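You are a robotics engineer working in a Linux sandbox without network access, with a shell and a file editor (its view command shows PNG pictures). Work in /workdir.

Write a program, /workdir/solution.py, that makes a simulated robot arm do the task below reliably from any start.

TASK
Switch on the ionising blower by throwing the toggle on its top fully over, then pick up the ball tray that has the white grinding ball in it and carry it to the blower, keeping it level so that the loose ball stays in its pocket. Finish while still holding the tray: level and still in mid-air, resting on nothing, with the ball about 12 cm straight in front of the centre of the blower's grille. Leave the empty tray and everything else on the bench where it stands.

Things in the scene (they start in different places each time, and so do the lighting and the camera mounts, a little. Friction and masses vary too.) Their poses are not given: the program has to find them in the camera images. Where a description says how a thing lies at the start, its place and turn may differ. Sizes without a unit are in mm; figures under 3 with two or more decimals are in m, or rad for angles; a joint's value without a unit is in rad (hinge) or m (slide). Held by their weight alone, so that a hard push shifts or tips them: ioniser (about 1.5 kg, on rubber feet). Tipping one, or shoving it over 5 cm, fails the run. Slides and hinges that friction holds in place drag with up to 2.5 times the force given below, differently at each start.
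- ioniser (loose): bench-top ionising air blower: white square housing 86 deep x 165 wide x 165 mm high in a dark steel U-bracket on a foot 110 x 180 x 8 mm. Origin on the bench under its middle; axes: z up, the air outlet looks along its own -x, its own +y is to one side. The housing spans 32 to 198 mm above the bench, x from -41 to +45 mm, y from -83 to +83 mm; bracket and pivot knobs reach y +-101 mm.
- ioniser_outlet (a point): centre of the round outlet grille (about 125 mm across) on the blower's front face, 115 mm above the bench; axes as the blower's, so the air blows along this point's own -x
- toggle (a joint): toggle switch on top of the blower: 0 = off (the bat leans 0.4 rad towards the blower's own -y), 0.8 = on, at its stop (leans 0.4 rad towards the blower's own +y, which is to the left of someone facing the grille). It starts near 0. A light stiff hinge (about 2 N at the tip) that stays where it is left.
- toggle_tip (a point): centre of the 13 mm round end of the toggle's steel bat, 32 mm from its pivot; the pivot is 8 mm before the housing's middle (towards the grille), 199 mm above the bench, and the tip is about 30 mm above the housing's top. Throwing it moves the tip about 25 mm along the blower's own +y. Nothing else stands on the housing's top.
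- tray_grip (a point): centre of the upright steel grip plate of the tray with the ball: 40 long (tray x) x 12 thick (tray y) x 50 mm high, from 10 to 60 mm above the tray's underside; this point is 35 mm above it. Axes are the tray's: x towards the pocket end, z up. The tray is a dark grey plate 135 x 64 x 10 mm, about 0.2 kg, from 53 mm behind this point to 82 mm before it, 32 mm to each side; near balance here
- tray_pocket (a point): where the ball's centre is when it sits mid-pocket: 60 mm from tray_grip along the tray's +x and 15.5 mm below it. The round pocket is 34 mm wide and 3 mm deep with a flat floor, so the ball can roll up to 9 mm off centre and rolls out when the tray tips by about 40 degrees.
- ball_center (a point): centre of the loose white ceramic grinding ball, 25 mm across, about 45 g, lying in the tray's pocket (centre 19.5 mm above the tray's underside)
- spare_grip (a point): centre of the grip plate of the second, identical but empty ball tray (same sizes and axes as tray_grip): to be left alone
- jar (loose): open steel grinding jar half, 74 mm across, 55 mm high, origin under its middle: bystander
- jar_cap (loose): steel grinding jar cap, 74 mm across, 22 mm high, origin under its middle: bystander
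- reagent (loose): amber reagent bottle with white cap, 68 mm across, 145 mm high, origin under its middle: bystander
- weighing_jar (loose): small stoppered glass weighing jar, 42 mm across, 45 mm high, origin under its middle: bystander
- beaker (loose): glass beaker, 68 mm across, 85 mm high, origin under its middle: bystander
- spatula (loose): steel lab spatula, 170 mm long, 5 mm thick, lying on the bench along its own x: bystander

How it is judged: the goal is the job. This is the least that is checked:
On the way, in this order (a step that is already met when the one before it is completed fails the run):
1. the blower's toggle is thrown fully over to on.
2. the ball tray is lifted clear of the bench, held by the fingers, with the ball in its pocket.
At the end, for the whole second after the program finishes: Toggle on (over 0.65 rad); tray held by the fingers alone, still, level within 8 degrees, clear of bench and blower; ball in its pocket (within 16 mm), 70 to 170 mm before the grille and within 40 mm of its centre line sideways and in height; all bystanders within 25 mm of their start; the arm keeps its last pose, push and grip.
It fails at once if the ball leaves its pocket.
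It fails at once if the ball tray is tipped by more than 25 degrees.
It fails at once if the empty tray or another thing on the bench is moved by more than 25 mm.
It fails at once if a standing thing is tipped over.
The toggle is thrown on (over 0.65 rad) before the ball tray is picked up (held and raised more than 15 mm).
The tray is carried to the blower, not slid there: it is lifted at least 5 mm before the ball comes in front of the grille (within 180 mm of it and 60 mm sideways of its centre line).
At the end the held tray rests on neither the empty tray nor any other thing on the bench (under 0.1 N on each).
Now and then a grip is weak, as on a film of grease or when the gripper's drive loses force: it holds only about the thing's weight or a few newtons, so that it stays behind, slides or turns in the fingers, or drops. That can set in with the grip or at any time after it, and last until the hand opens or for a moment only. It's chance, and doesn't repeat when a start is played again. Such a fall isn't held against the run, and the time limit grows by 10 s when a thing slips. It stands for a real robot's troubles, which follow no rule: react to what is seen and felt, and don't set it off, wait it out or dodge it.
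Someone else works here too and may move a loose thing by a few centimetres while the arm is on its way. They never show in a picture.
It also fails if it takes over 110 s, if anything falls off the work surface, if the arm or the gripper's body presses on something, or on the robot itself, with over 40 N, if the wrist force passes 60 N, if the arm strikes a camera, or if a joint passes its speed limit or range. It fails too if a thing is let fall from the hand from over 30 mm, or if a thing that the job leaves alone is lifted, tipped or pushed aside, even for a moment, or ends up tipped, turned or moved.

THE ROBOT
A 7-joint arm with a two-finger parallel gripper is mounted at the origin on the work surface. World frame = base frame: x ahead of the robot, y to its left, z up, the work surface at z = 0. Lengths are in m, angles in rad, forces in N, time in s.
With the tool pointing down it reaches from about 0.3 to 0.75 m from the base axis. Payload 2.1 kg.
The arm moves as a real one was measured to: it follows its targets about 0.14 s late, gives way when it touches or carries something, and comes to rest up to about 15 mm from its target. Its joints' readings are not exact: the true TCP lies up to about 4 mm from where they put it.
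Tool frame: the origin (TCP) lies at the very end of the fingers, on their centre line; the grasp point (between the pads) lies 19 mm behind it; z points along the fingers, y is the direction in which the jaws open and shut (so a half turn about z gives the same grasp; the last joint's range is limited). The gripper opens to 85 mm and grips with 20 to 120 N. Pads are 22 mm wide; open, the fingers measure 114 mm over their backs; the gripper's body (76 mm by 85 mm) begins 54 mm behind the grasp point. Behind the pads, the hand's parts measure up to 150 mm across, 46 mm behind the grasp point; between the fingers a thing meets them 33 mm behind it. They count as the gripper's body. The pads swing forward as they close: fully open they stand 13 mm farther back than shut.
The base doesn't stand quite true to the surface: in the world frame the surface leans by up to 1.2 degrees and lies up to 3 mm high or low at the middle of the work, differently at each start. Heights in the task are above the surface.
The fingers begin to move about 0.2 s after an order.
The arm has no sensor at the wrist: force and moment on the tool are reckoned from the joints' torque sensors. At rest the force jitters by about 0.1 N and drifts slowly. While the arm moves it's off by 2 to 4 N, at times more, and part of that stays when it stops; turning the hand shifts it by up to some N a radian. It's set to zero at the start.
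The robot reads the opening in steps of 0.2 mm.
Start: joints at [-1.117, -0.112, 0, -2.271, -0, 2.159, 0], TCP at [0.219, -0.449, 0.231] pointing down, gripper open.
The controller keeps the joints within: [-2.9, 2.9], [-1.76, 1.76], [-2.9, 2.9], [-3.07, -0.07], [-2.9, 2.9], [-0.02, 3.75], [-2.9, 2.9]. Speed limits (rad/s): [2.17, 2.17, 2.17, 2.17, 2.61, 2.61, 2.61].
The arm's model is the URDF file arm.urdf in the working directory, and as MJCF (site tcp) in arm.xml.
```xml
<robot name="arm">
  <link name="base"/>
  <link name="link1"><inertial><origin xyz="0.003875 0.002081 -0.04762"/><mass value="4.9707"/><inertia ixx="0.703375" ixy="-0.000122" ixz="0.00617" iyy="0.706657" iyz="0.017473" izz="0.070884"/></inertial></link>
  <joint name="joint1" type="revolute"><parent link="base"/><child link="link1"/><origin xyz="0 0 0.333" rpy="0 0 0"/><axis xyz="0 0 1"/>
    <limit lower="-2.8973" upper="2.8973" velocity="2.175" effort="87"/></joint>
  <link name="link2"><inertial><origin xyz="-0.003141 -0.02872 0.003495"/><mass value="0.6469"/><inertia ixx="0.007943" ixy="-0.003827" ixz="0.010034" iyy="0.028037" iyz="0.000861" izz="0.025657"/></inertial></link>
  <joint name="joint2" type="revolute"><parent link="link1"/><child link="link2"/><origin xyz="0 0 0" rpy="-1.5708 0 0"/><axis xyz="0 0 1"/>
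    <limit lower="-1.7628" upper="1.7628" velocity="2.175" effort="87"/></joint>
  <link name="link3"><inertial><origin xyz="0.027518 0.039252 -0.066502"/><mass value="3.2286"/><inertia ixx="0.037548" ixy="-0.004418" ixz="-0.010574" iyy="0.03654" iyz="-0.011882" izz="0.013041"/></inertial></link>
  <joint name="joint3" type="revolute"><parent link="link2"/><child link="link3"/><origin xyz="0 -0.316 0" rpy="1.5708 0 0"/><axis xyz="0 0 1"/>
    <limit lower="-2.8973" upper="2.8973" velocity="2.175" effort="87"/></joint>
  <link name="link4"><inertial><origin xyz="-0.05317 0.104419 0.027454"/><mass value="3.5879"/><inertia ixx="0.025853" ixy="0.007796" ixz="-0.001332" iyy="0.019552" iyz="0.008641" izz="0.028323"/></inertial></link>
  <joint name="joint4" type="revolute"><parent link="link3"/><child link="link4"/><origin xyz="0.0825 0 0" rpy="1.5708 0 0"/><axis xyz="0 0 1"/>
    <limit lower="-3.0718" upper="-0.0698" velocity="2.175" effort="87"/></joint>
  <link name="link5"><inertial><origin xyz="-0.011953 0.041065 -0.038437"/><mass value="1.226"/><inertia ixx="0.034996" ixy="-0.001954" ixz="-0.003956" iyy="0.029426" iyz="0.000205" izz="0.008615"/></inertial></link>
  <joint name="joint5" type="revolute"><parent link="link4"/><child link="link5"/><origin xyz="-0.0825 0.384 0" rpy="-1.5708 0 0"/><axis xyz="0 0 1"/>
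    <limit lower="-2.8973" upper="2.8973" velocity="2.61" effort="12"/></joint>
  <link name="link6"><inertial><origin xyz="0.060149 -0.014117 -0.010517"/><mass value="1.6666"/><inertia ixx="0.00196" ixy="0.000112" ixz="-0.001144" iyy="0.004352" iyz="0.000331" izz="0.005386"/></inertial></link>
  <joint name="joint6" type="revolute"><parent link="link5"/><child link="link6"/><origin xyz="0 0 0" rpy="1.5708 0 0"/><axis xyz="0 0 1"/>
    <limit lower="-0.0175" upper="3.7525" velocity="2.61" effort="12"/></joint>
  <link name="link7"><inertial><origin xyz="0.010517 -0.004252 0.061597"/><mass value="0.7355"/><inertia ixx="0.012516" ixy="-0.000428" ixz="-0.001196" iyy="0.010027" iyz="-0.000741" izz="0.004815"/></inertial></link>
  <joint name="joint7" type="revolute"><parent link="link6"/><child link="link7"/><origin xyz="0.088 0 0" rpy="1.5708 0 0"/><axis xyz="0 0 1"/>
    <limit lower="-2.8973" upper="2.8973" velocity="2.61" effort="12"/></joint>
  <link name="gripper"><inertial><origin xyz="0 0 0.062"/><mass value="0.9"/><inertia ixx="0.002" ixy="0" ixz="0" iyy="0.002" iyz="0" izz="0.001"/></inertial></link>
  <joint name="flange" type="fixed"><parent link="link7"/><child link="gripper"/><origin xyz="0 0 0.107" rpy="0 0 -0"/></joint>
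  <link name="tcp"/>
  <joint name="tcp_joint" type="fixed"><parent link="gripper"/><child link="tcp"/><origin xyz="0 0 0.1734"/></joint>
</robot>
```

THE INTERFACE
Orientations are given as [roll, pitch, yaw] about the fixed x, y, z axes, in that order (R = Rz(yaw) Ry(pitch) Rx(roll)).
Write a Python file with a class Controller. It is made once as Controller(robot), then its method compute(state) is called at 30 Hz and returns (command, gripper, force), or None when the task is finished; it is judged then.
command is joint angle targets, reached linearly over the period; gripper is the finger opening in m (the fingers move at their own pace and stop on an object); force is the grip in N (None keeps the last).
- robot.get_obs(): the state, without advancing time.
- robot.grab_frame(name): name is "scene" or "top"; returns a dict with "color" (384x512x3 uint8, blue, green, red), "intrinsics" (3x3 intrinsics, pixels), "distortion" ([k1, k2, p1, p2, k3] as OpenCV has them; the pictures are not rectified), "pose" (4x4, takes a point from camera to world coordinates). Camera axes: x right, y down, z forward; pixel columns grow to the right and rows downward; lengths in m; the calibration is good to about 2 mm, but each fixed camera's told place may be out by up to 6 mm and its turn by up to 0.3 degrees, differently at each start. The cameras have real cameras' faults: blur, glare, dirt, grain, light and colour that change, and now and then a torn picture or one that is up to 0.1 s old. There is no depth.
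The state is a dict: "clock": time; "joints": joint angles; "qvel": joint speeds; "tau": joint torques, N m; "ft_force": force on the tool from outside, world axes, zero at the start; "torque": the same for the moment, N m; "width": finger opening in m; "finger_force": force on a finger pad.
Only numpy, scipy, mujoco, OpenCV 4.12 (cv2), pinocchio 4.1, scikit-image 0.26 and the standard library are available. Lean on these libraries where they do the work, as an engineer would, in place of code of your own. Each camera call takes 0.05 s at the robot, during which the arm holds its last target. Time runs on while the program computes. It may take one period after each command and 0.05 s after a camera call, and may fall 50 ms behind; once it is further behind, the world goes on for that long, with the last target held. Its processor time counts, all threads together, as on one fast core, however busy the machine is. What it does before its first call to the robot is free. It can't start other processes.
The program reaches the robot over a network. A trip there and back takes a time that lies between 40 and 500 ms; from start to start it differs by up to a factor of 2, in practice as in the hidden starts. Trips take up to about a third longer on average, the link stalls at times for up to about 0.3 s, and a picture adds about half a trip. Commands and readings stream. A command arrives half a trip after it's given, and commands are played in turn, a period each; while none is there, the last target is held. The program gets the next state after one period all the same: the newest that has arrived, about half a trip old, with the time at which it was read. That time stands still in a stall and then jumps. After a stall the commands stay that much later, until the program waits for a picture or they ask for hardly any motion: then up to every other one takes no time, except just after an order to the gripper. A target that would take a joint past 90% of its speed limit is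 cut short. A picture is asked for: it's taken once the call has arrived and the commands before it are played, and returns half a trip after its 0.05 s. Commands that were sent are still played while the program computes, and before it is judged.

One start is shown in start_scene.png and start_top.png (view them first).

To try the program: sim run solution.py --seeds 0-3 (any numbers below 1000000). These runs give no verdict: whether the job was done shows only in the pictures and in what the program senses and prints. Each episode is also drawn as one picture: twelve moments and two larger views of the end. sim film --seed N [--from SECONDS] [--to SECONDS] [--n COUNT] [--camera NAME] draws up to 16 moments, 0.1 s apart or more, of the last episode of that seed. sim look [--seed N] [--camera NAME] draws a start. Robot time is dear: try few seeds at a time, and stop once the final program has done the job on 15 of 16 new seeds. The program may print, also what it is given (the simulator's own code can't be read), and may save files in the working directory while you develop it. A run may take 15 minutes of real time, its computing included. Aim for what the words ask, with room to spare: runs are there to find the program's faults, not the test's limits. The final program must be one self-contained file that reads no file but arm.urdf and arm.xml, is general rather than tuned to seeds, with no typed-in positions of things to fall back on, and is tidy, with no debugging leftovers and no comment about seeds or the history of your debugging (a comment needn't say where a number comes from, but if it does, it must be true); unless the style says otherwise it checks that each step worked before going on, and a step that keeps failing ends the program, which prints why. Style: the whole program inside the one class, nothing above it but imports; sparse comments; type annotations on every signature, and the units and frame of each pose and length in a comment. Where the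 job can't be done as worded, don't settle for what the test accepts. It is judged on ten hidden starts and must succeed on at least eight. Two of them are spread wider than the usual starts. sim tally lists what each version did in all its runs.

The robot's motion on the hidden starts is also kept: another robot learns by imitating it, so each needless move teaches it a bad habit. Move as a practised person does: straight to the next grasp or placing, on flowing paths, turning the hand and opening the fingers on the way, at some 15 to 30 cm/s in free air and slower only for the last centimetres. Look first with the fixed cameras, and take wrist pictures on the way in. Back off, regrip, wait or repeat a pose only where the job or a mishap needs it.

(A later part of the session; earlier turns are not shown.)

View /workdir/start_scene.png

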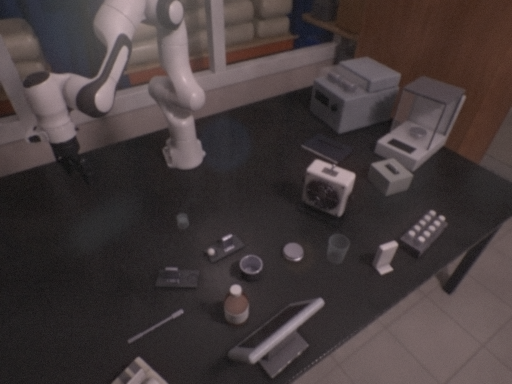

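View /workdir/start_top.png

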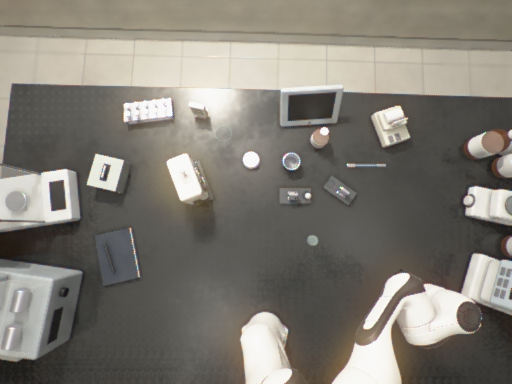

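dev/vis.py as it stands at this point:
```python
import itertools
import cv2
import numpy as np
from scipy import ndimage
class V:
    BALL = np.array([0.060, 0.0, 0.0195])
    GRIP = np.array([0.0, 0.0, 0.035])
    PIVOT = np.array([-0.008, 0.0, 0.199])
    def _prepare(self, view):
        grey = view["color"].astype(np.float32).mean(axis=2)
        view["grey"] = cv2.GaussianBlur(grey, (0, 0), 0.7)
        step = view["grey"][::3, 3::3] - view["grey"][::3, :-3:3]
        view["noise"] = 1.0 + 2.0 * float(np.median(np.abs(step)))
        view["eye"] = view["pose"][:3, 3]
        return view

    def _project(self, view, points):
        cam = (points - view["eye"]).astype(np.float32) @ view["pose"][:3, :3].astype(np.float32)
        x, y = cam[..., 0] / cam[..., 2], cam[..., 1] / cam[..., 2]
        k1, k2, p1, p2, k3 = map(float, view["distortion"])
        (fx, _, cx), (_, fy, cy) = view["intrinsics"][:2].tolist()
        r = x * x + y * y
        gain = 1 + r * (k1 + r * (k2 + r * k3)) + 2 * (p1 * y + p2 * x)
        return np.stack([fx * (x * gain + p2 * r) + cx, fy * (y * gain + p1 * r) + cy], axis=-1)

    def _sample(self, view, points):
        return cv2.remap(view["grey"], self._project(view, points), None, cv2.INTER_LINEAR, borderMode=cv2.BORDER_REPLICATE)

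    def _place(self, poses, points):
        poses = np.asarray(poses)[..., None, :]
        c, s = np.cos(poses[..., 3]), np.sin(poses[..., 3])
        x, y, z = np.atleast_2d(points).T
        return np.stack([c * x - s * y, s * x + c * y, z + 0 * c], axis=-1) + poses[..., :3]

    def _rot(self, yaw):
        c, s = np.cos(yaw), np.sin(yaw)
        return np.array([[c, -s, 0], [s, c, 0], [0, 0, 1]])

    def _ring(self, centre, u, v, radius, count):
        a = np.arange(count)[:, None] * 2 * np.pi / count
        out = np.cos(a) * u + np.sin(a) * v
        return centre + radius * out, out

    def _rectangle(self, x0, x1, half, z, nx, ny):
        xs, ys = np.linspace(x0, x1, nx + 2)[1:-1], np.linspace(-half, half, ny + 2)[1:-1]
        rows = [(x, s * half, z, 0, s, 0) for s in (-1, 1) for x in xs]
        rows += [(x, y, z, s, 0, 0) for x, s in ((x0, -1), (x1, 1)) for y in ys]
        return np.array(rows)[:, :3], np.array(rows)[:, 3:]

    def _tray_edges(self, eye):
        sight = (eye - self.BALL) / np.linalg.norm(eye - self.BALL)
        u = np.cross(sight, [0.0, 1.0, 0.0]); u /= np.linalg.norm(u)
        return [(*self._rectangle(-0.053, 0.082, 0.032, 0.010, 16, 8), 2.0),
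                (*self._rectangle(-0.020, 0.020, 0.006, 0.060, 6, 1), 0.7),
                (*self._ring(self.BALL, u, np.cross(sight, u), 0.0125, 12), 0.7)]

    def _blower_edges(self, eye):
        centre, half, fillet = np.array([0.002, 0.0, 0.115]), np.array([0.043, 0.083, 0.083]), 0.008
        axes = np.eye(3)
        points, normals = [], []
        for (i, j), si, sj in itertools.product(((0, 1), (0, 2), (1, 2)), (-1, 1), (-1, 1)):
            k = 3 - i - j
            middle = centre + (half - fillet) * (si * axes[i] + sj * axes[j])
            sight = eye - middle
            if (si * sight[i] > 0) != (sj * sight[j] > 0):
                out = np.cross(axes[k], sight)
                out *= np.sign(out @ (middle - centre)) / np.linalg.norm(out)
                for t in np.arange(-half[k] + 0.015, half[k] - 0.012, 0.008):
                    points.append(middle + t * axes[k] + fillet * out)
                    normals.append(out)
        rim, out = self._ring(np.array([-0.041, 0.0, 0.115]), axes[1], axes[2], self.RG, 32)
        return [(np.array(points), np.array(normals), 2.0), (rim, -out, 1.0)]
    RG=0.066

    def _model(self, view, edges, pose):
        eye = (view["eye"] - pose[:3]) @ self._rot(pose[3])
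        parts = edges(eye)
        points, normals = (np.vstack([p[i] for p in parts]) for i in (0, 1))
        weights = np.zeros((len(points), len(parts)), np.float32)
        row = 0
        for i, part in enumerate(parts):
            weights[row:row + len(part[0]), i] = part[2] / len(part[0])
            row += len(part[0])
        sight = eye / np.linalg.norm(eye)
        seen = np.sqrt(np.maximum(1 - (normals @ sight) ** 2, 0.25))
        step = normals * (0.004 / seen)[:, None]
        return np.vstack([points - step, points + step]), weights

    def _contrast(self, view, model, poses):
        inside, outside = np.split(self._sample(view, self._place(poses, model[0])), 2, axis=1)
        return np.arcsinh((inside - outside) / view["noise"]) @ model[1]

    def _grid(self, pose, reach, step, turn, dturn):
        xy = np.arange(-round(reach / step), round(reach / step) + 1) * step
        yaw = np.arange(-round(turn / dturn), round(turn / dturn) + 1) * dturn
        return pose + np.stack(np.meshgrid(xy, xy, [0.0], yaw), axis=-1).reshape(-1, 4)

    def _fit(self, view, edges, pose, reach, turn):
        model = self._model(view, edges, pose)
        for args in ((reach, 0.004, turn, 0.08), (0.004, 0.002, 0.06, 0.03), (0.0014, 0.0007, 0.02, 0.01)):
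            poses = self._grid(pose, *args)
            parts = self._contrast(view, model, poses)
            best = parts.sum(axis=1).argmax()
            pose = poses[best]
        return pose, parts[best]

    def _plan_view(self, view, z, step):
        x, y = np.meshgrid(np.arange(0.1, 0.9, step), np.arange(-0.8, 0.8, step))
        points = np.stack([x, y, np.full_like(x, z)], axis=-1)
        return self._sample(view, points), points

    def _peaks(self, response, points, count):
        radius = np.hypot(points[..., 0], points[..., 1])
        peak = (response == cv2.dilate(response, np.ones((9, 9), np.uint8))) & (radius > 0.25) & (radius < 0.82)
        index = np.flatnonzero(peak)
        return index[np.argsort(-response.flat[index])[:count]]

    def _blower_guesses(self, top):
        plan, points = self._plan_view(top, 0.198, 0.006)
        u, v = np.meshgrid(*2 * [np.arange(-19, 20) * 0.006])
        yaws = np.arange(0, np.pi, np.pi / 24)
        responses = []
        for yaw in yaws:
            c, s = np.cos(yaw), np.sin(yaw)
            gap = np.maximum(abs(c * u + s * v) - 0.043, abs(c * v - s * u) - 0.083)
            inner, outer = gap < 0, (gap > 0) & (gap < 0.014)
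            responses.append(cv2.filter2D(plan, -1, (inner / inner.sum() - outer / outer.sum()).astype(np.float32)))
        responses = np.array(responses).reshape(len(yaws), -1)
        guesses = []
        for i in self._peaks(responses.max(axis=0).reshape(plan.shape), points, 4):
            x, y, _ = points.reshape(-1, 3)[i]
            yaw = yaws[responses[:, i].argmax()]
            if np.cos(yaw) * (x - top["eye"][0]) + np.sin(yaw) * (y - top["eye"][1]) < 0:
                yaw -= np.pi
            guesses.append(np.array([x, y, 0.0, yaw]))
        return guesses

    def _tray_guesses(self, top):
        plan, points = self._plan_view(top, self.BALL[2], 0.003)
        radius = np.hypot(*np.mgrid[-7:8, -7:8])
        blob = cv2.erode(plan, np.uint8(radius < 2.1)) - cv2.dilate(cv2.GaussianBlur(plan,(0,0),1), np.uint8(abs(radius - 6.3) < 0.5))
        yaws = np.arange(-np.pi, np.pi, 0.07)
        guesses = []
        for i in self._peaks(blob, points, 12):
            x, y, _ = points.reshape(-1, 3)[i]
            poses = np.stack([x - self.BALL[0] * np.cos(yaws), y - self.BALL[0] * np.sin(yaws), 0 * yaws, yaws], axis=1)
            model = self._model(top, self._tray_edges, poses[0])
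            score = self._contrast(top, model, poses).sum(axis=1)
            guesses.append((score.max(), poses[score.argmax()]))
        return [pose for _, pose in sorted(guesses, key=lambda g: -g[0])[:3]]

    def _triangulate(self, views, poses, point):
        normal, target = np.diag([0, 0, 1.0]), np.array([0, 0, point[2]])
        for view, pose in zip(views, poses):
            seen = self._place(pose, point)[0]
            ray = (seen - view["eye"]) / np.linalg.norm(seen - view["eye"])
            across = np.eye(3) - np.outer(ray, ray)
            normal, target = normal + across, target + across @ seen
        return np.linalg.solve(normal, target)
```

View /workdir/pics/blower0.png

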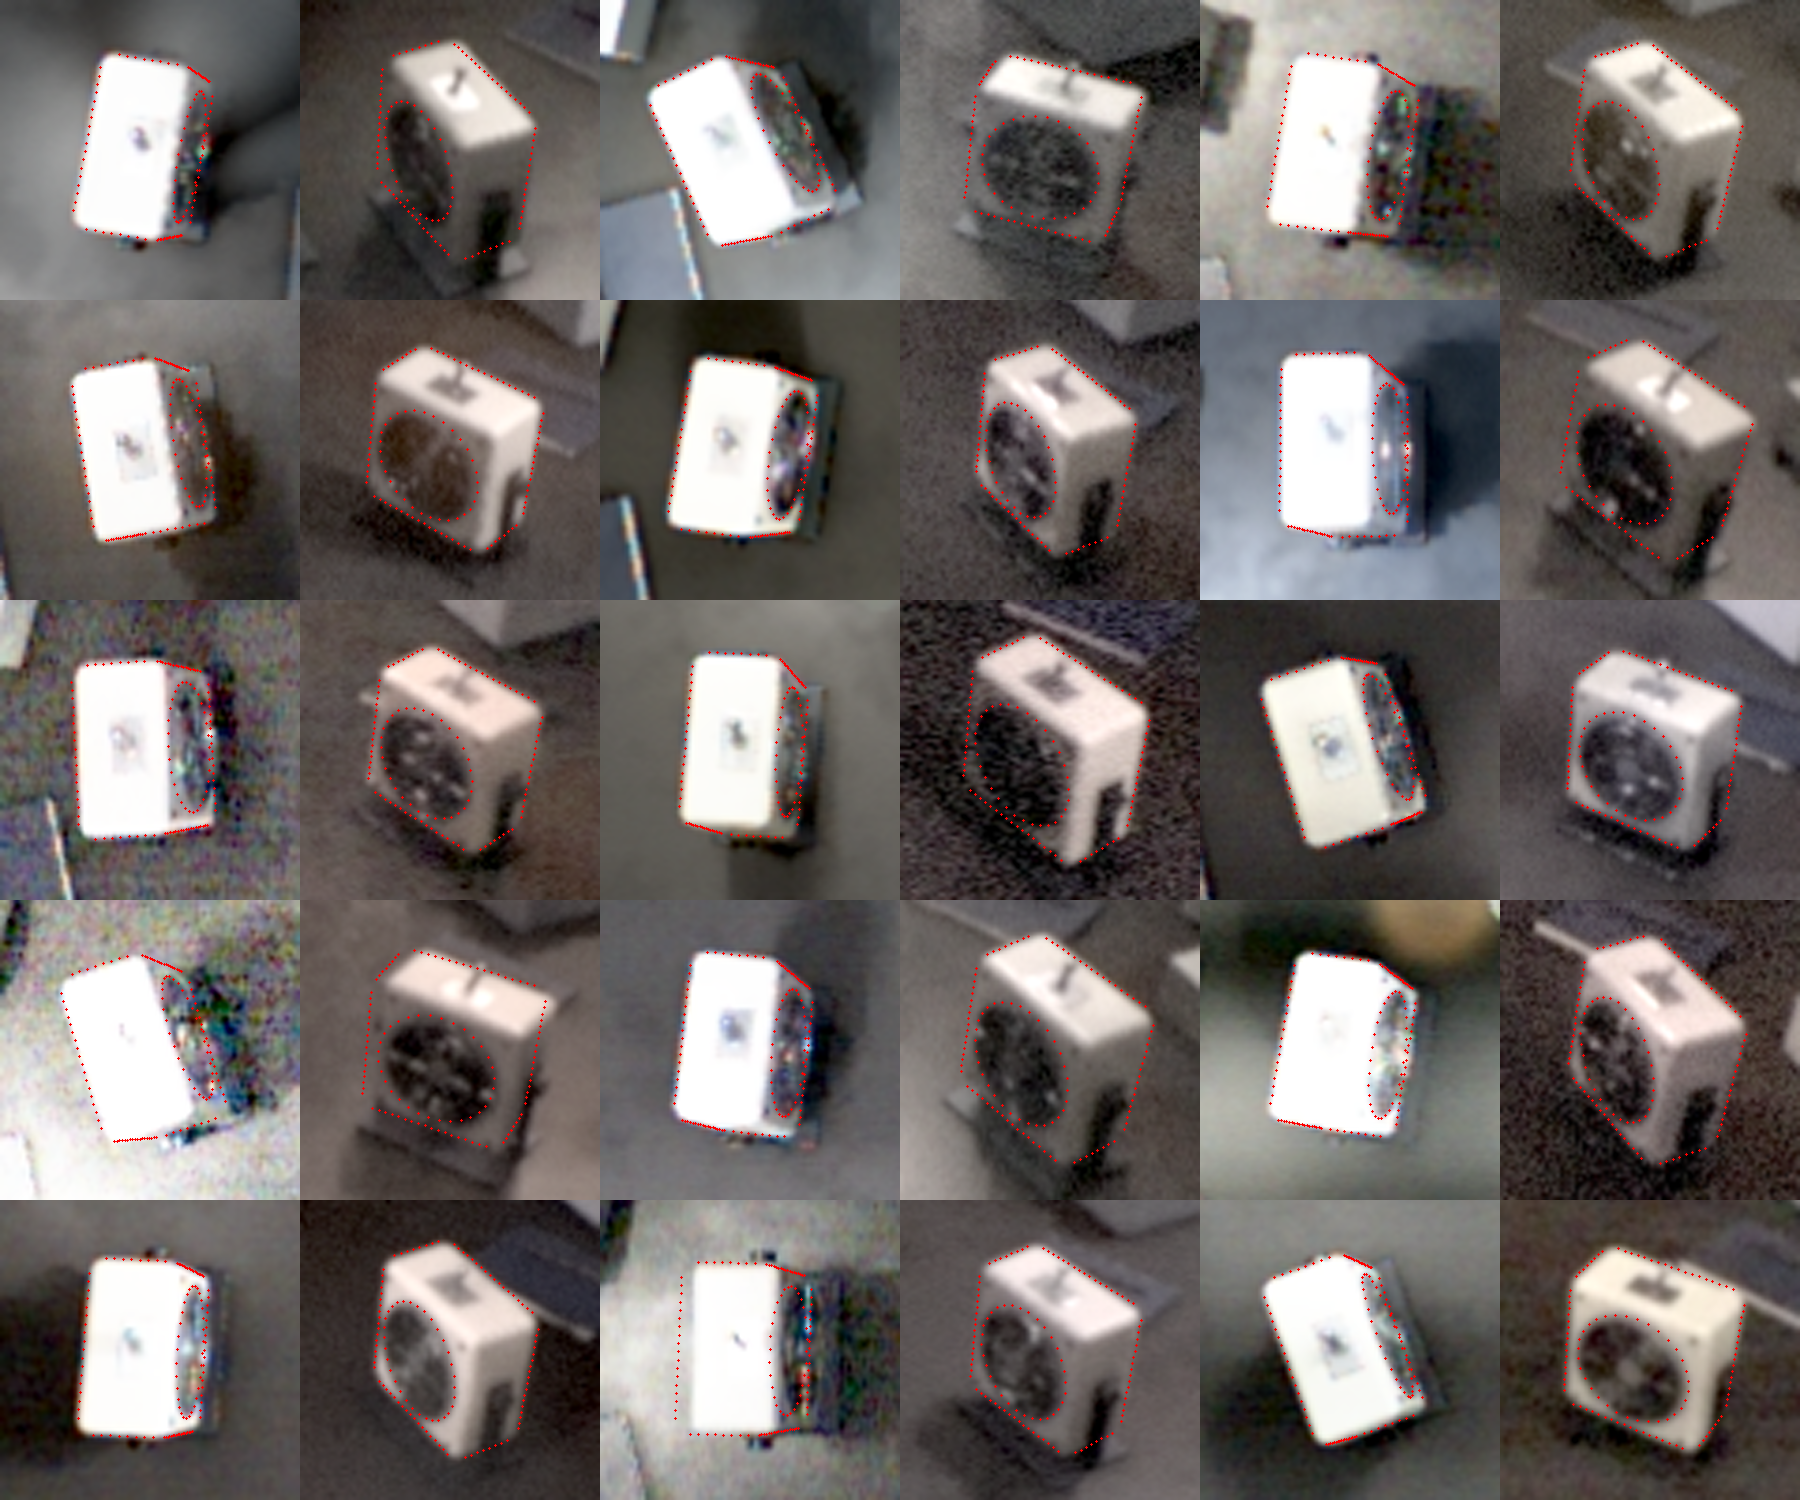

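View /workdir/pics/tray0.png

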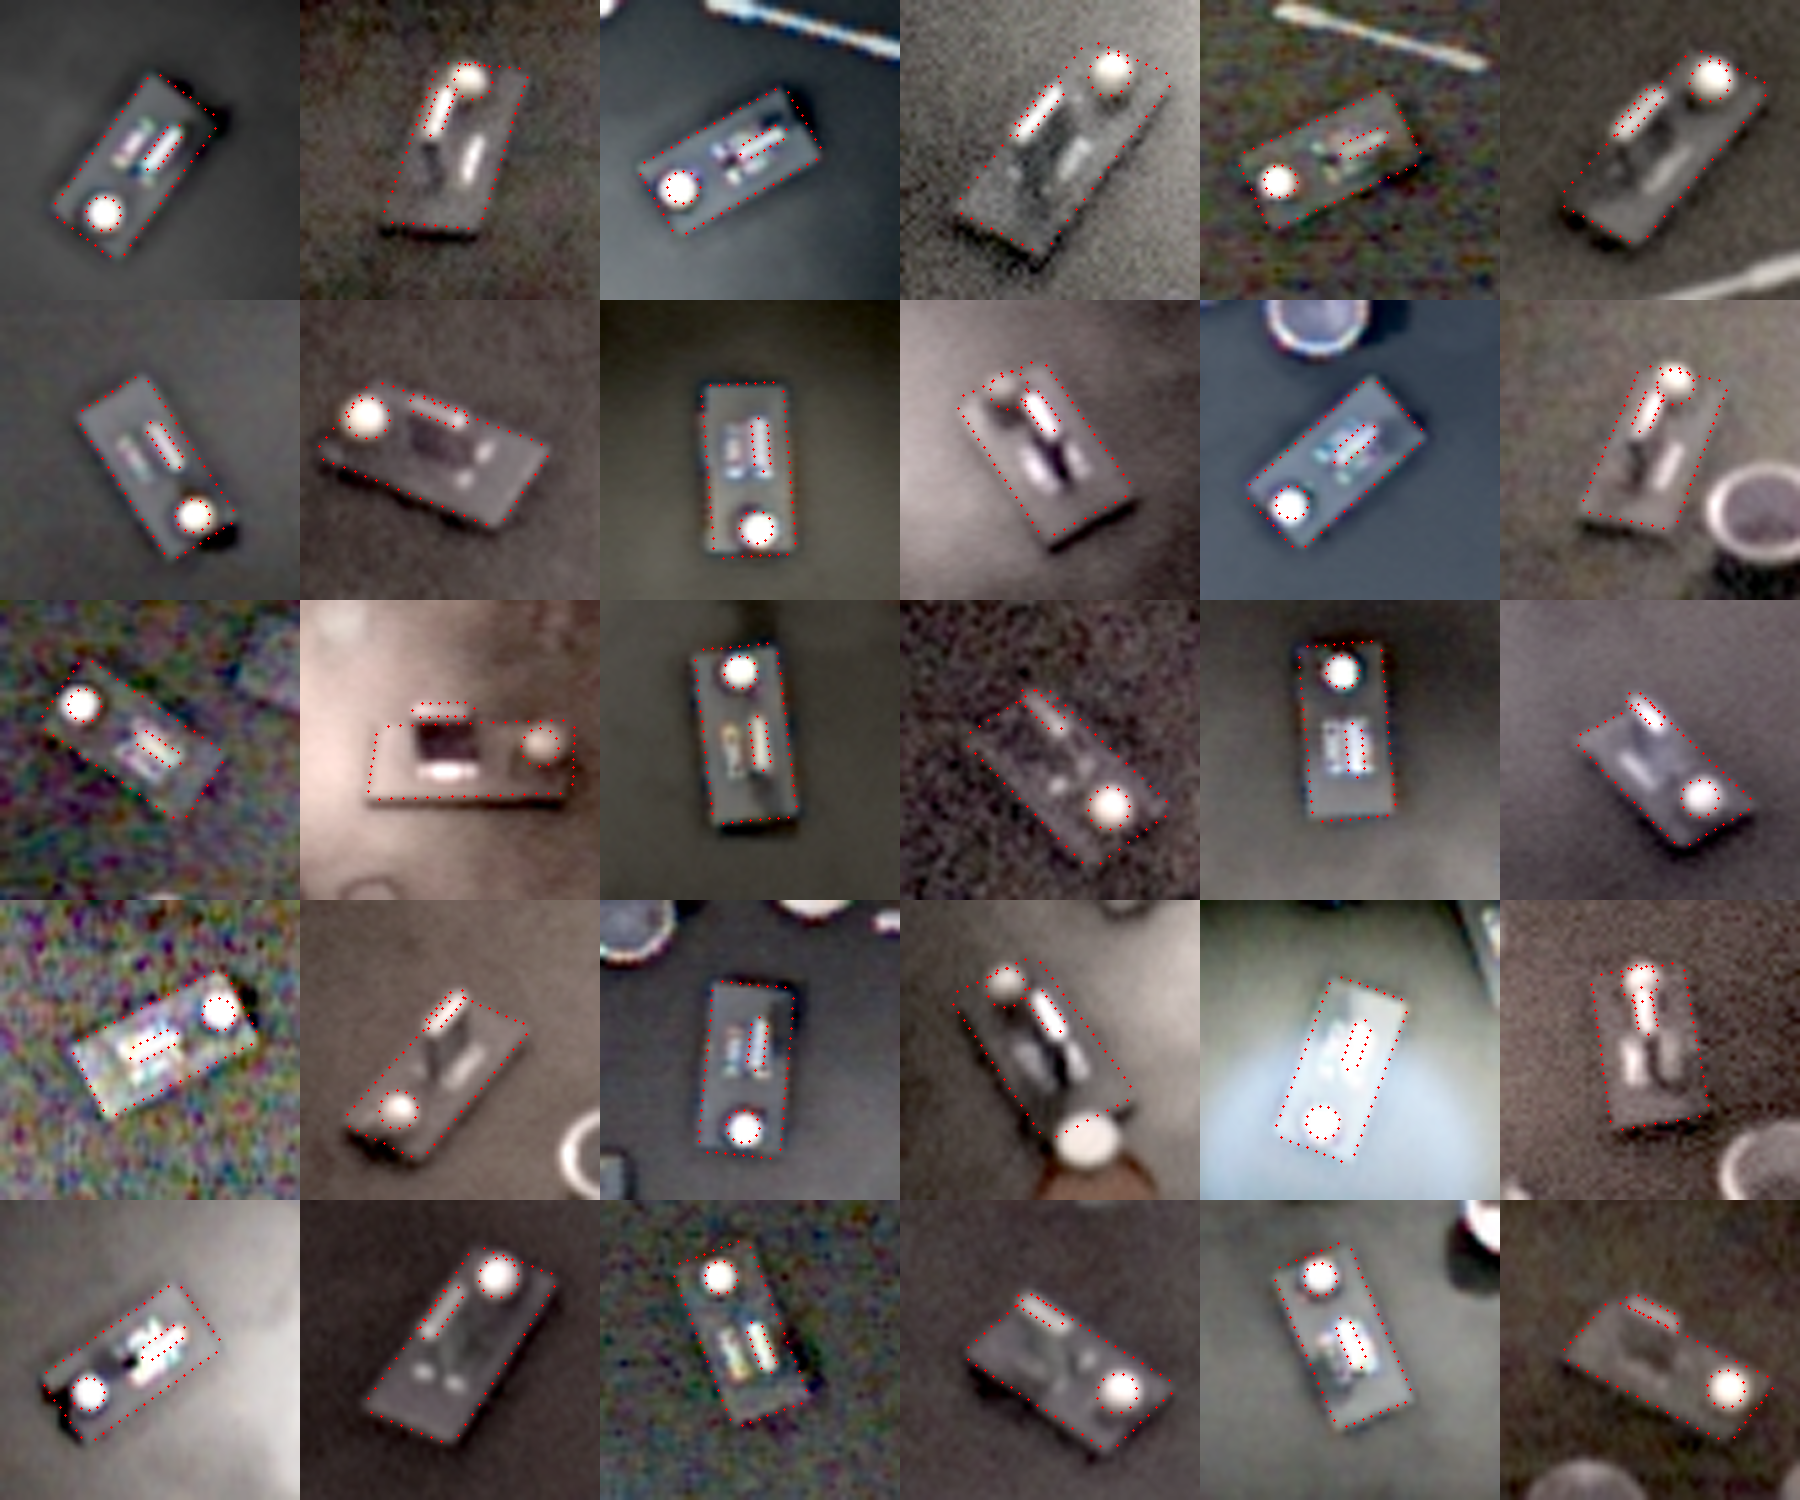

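```bash
cd /workdir; python - <<'E'
s=open('dev/vis.py').read()
s=s.replace("if (si * sight[i] > 0) != (sj * sight[j] > 0):","if (si * sight[i] > 0) != (sj * sight[j] > 0) and (j, sj) != (2, 1):")
s=s.replace("return [(np.array(points), np.array(normals), 2.0), (rim, -out, 1.0)]","return [(*self._rectangle(-0.040, 0.044, 0.082, 0.196, 8, 16), 2.0), (np.array(points), np.array(normals), 0.5), (rim, -out, 1.0)]")
open('dev/vis.py','w').write(s)
E
python dev/p2.py | head -31
```

View /workdir/pics/blower0.png

```text
0 blower [464.  230.    0.   80.8] sc-top [-22.    9.3   0.    1.7] [7.5 1.1 1.4] [ 6.1 -0.3  1.5] 2nd 17.4 7.8 rep [0. 0. 0.] [0. 0. 0.] 0.14s
1 blower [433.3 457.3   0.  114.8] sc-top [  8.  -11.3   0.    2.9] [6.9 1.4 2. ] [5.4 0.3 1.4] 2nd 17.4 5.9 rep [0. 0. 0.] [ 0.   1.4 -1.1] 0.14s
2 blower [515.3 404.    0.   83.7] sc-top [-12.7   6.    0.    1.7] [5.7 0.5 1.1] [6.2 0.8 1.9] 2nd 16.3 5.2 rep [0.  0.  0.6] [ 0.   0.  -0.6] 0.12s
3 blower [414.  344.7   0.  102.1] sc-top [ 6.7 -4.   0.   1.1] [7.6 1.1 1.4] [6.1 1.  2. ] 2nd 19.2 7.2 rep [0. 0. 0.] [ 0.   0.  -0.6] 0.13s
4 blower [450.7 398.    0.   83.7] sc-top [-10.7   6.7   0.    0. ] [7.6 1.6 2.4] [5.3 0.8 1.8] 2nd 19.5 6.1 rep [0. 0. 0.] [0. 0. 0.] 0.13s
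5 blower [584.7 358.    0.   90. ] sc-top [-5.4  0.7  0.   2.3] [7.1 1.4 1.4] [ 5.6 -0.2  1.6] 2nd 16.9 7.8 rep [0. 0. 0.] [ 0.   0.  -0.6] 0.12s
6 blower [452.  420.    0.   94.6] sc-top [-1.3  6.   0.   0.6] [5.9 1.2 0.9] [5.6 0.8 1.8] 2nd 16.2 5.4 rep [0.7 0.  0. ] [ 0.7 -0.7  0. ] 0.12s
7 blower [544.6 264.7   0.   88.9] sc-top [-4.7  8.7  0.   2.3] [7.9 1.2 1.4] [4.7 0.7 1.2] 2nd 17.2 7.2 rep [0. 0. 0.] [ 0.   0.  -0.6] 0.12s
8 blower [390.  346.    0.  109.6] sc-top [15.3 -7.3  0.  -1.1] [7.6 1.6 1.7] [5.3 0.9 2.2] 2nd 19.3 5.0 rep [0. 0. 0.] [0. 0. 0.] 0.12s
9 blower [490.  393.3   0.  108.4] sc-top [-11.4   2.    0.    1.1] [4.5 0.5 1.1] [ 6.  -0.   1.8] 2nd 14.0 3.8 rep [-1.4 -0.7 -0.6] [0. 0. 0.] 0.12s
10 blower [614.  350.    0.   85.9] sc-top [2.7 7.3 0.  1.1] [7.3 1.5 1.6] [5.8 0.2 1.6] 2nd 17.9 8.3 rep [0. 0. 0.] [-1.4  0.   0.6] 0.13s
11 blower [545.3 368.    0.   81.4] sc-top [ 8.7 -8.   0.   0. ] [6.3 1.8 1.6] [5.2 0.8 1.7] 2nd 17.4 5.7 rep [0.  0.7 0.6] [ 0.7 -0.7  0. ] 0.13s
12 blower [432.  312.7   0.   87.1] sc-top [ 15.3 -13.3   0.   -0.6] [7.1 1.8 1.7] [5.8 1.2 2.5] 2nd 20.1 5.9 rep [0. 0. 0.] [0. 0. 0.] 0.12s
13 blower [472.7 389.3   0.   91.2] sc-top [-7.4 -3.3  0.   0. ] [ 5.3 -0.   0.9] [6.3 0.6 1.8] 2nd 14.8 4.9 rep [0. 0. 0.] [ 0.7 -0.7  0. ] 0.13s
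14 blower [430.7 280.    0.  111.9] sc-top [ 3.3 -2.   0.   1.1] [7.4 1.6 1.7] [5.1 1.1 2.5] 2nd 19.5 6.5 rep [-0.7  0.   0. ] [ 0.   0.  -1.1] 0.13s
15 blower [614.  348.    0.   81.9] sc-top [ 2.  -0.7  0.   0. ] [7.6 1.4 2.1] [4.6 1.  1.9] 2nd 18.5 6.7 rep [0. 0. 0.] [ 0.7 -0.7  0. ] 0.12s
16 blower [553.3 304.    0.   92.9] sc-top [11.3  6.7  0.  -0.6] [6.1 1.4 1.6] [4.8 0.9 2.3] 2nd 17.0 6.2 rep [0.7 0.  0. ] [0.  0.7 0.6] 0.12s
17 blower [619.3 298.    0.   94. ] sc-top [ 4.7 -3.3  0.   1.7] [7.7 1.5 1.4] [ 5.9 -0.1  1.9] 2nd 18.3 7.2 rep [0. 0. 0.] [-0.7  0.   0. ] 0.12s
18 blower [441.3 262.    0.   84.8] sc-top [ 7.3  1.3  0.  -1.7] [5.4 1.5 1.4] [5.  0.5 1.1] 2nd 14.9 6.1 rep [0. 0. 0.] [0.  0.  0.6] 0.12s
19 blower [488.7 378.    0.   82.5] sc-top [-10.    0.    0.    0.6] [7.6 1.6 2.1] [5.6 1.1 2.4] 2nd 20.5 5.2 rep [0. 0. 0.] [0. 0. 0.] 0.12s
20 blower [442.7 362.    0.   99.2] sc-top [14. -6.  0.  0.] [7.3 1.5 1.6] [4.1 0.5 1.5] 2nd 16.5 5.7 rep [-0.7 -0.7  0. ] [-0.7  0.   0. ] 0.13s
21 blower [570.  320.    0.   82.5] sc-top [-6.7 -3.3  0.   2.3] [7.9 1.2 1.3] [4.2 0.5 0.8] 2nd 15.9 6.5 rep [0. 0. 0.] [ 0.  -2.7 -1.1] 0.12s
22 blower [602.7 329.3   0.  103.9] sc-top [ 2.  -0.7  0.   0.6] [7.7 0.2 1.9] [6.6 0.9 1.9] 2nd 19.1 7.8 rep [-2.  -0.7  0.6] [0.  0.7 0. ] 0.13s
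23 blower [426.  256.7   0.   83.7] sc-top [-0.6  5.3  0.   0.6] [8.  1.5 1.4] [5.  1.  1.4] 2nd 18.4 5.2 rep [0.  0.  0.6] [0.7 0.  0.6] 0.12s
24 blower [423.4 435.3   0.  100.9] sc-top [ 6.  -8.7  0.   0. ] [6.9 0.2 1.8] [5.6 0.6 1.6] 2nd 16.7 6.9 rep [ 0.7  0.  -1.7] [ 0.   0.  -0.6] 0.13s
25 blower [452.  276.7   0.   94. ] sc-top [12. -4.  0.  0.] [6.4 1.1 1.4] [4.  0.8 1.6] 2nd 15.3 6.2 rep [0.  0.  0.6] [ 0.  -0.7 -1.1] 0.13s
26 blower [498.  347.3   0.  106.2] sc-top [13.3 -1.3  0.   0.6] [8.  1.6 1.4] [5.1 0.5 1.6] 2nd 18.2 7.3 rep [0.7 0.  0. ] [0. 0. 0.] 0.12s
27 blower [519.3 431.3   0.   91.7] sc-top [-2.   8.   0.   1.7] [8.  1.7 2.2] [5.8 1.3 2.3] 2nd 21.3 8.2 rep [ 0.  -0.7  0. ] [ 0.   0.  -0.6] 0.13s
28 blower [566.  386.    0.   81.9] sc-top [3.3 1.3 0.  0. ] [7.7 1.7 2.2] [5.5 1.3 2.4] 2nd 20.8 6.2 rep [0. 0. 0.] [0. 0. 0.] 0.12s
29 blower [392.  447.3   0.   90. ] sc-top [ 21.3 -11.3   0.    0.6] [7.9 1.2 2.2] [5.9 0.9 1.8] 2nd 19.9 6.6 rep [0. 0. 0.] [0. 0. 0.] 0.13s
[ 2.1 -0.6  0.   0.7] [9.9 6.3 0.  1.1]
Exception ignored on flushing sys.stdout:
BrokenPipeError: [Errno 32] Broken pipe
```

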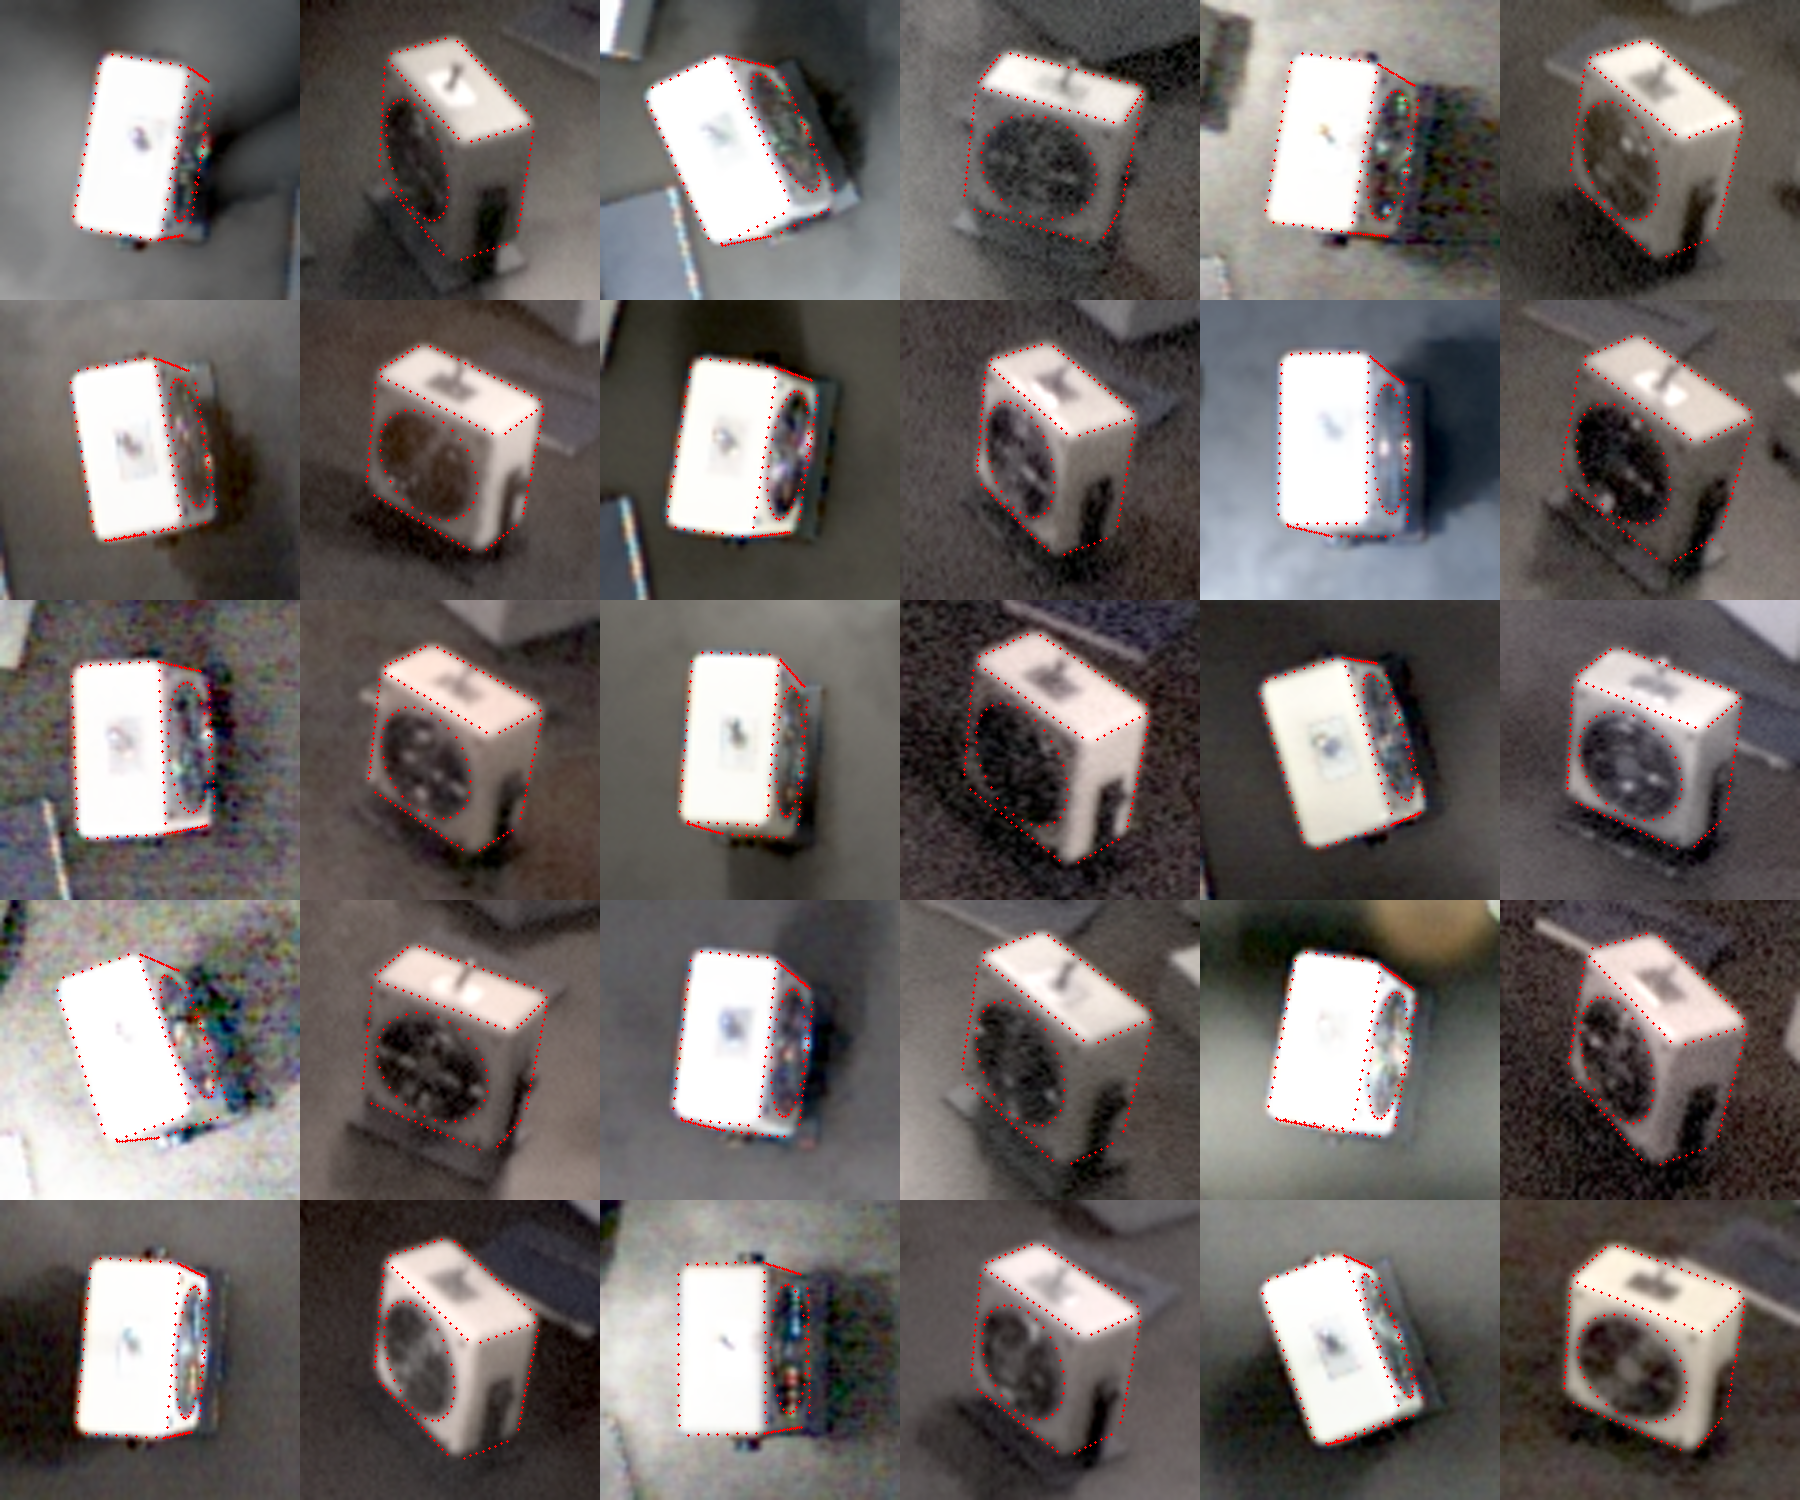

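```bash
cd /workdir; cat > dev/exp1.py <<'E'
import sys,pickle,time,os; sys.path.insert(0,'/workdir/dev')
import numpy as np, mujoco
from scipy.interpolate import BPoly
from scipy.spatial.transform import Rotation
from vis import V
class Controller(V):
    def __init__(self,robot):
        self.robot=robot; self.m=mujoco.MjModel.from_xml_path('/workdir/arm.xml'); self.d=mujoco.MjData(self.m)
        self.g=self.job(); self.log=[]; self.pics=[]; self.w=0.085; self.ph='start'; self.info={}
    def fk(self,q):
        self.d.qpos[:]=q; mujoco.mj_kinematics(self.m,self.d); return self.d.site_xpos[0].copy(),self.d.site_xmat[0].reshape(3,3).copy()
    def ik(self,p):
        q=self.q.copy(); Rt=self._rot(p[3])@np.diag([1,-1,-1]); J=np.zeros((6,7)); u=[0,1,3,4,5,6]
        for _ in range(3):
            x,R=self.fk(q); mujoco.mj_comPos(self.m,self.d); mujoco.mj_jacSite(self.m,self.d,J[:3],J[3:],0)
            q[u]+=np.linalg.solve(J[:,u],np.r_[p[:3]-x,Rotation.from_matrix(Rt@R.T).as_rotvec()])
        return q
    def move(self,ph,pts,T,lin=False):
        self.ph=ph; c=BPoly(np.array([self.p]+pts)[:,None,:],[0,1])
        for t in np.linspace(0,1,int(T*30)+1)[1:]:
            self.p=c(t if lin else t**3*(10-15*t+6*t*t)); self.q=self.ik(self.p); yield
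    def wait(self,T):
        self.ph+='_w'
        for _ in range(int(T*30)): yield
    def look(self,n):
        f=self.robot.grab_frame(n); self.pics.append((self.ph,n,len(self.log),dict(f))); return self._prepare(f)
    def job(self):
        self.q=self.s['joints'].copy(); x,R=self.fk(self.q); self.p=np.r_[x,np.arctan2(R[1,0],R[0,0])]
        top,sc=self.look('top'),self.look('scene'); P={}
        for kind,pt in (('blower',self.PIVOT),('tray',self.GRIP)):
            e=getattr(self,f'_{kind}_edges'); R=[]
            for g in getattr(self,f'_{kind}_guesses')(top):
                a,sa=self._fit(top,e,g,.012,.16); b,sb=self._fit(sc,e,a,.024,.08); R.append((sa.sum()+sb.sum(),a,b))
            _,a,b=max(R,key=lambda r:r[0]); c=self._triangulate((top,sc),(a,b),pt); P[kind]=np.r_[c-self._rot(a[3])@pt,a[3]]
        print(P); self.info=P; B,T=P['blower'],P['tray']
        at=lambda o,p,yaw:np.r_[self._place(o,np.array(p))[0],yaw]
        yb=B[3]-np.pi; self.w=0.05
        h=at(B,[-.008,-.009,.26],yb)
        yield from self.move('go',[h],4.2); yield from self.wait(1); self.look('scene'); self.look('top')
        yield from self.move('down',[at(B,[-.008,-.009,.213],yb)],1.2); yield from self.wait(1)
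        yield from self.move('push',[at(B,[-.008,.031+.012,.217],yb)],3,True); yield from self.wait(1); self.look('scene')
        yield from self.move('back',[at(B,[-.008,.015,.22],yb),at(B,[-.008,.015,.28],yb)],1.2); yield from self.wait(.5); self.look('scene')
        yt=T[3]+np.pi*np.round((-.7-T[3])/np.pi)
        yield from self.move('go2',[at(B,[-.2,0,.28],yb),at(T,[0,0,.2],yt),at(T,[0,0,.11],yt)],3.5); yield from self.wait(1); self.look('scene'); self.look('top')
        yield from self.move('down2',[at(T,[0,0,.02],yt)],1.5); yield from self.wait(1)
        self.w=0; self.ph='close'; yield from self.wait(1.5); self.look('scene')
        yield from self.move('lift',[at(T,[0,0,.125],yt)],1.5); yield from self.wait(1); self.look('scene')
        d=(B[3]-T[3]+np.pi)%(2*np.pi)-np.pi
        yield from self.move('carry',[at(B,[-.221,0,.117],yt+d)],3); yield from self.wait(1); self.look('scene'); self.look('top')
    def compute(self,s):
        self.s=s
        try: next(self.g)
        except StopIteration:
            p=f'/workdir/data/e1_{self.info["blower"][0]:.3f}.pkl'; pickle.dump((self.log,self.pics,self.info),open(p,'wb')); print(p); return None
        self.log.append(dict(s,cmd=self.q.copy(),ph=self.ph,p=self.p.copy(),w=self.w))
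        return self.q,self.w,60.
E
sim run dev/exp1.py --seeds 3-4 --film; ls pics
```

```text
seed 3: ran (34.92 s, 0.07 s of it while the program computed)
  peaks (forces smoothed over 0.04 s; joint_speed as a share of its limit): {'wrist_N': 3.63, 'joint_speed': 0.9}; upsets: ['ioniser was moved 25 mm at 4.2 s']
  printed:
    {'blower': array([ 0.41547892,  0.34488492, -0.00180918,  1.78259571]), 'tray': array([ 5.37593956e-01, -3.47326430e-01, -1.17164916e-03, -2.56159265e+00])}
    /workdir/data/e1_0.415.pkl
seed 4: ran (35.92 s, 0.08 s of it while the program computed)
  peaks (forces smoothed over 0.04 s; joint_speed as a share of its limit): {'wrist_N': 5.53, 'joint_speed': 0.89}
  printed:
    {'blower': array([0.44851276, 0.39769848, 0.00284352, 1.46079633]), 'tray': array([ 5.35231339e-01, -2.54475598e-01,  2.16873857e-03, -3.07159265e+00])}
    /workdir/data/e1_0.449.pkl
seed 3 drawn, picture: /workdir/pics/film_32_3.png
seed 4 drawn, picture: /workdir/pics/film_32_4.png
2 run
blower0.png
blower15.png
film_32_3.png
film_32_4.png
look_1.png
m_scene0.png
m_scene1.png
m_top0.png
m_top1.png
tray0.png
tray15.png
z.png
z0.png
z15.png
z_a.png
z_b.png
```

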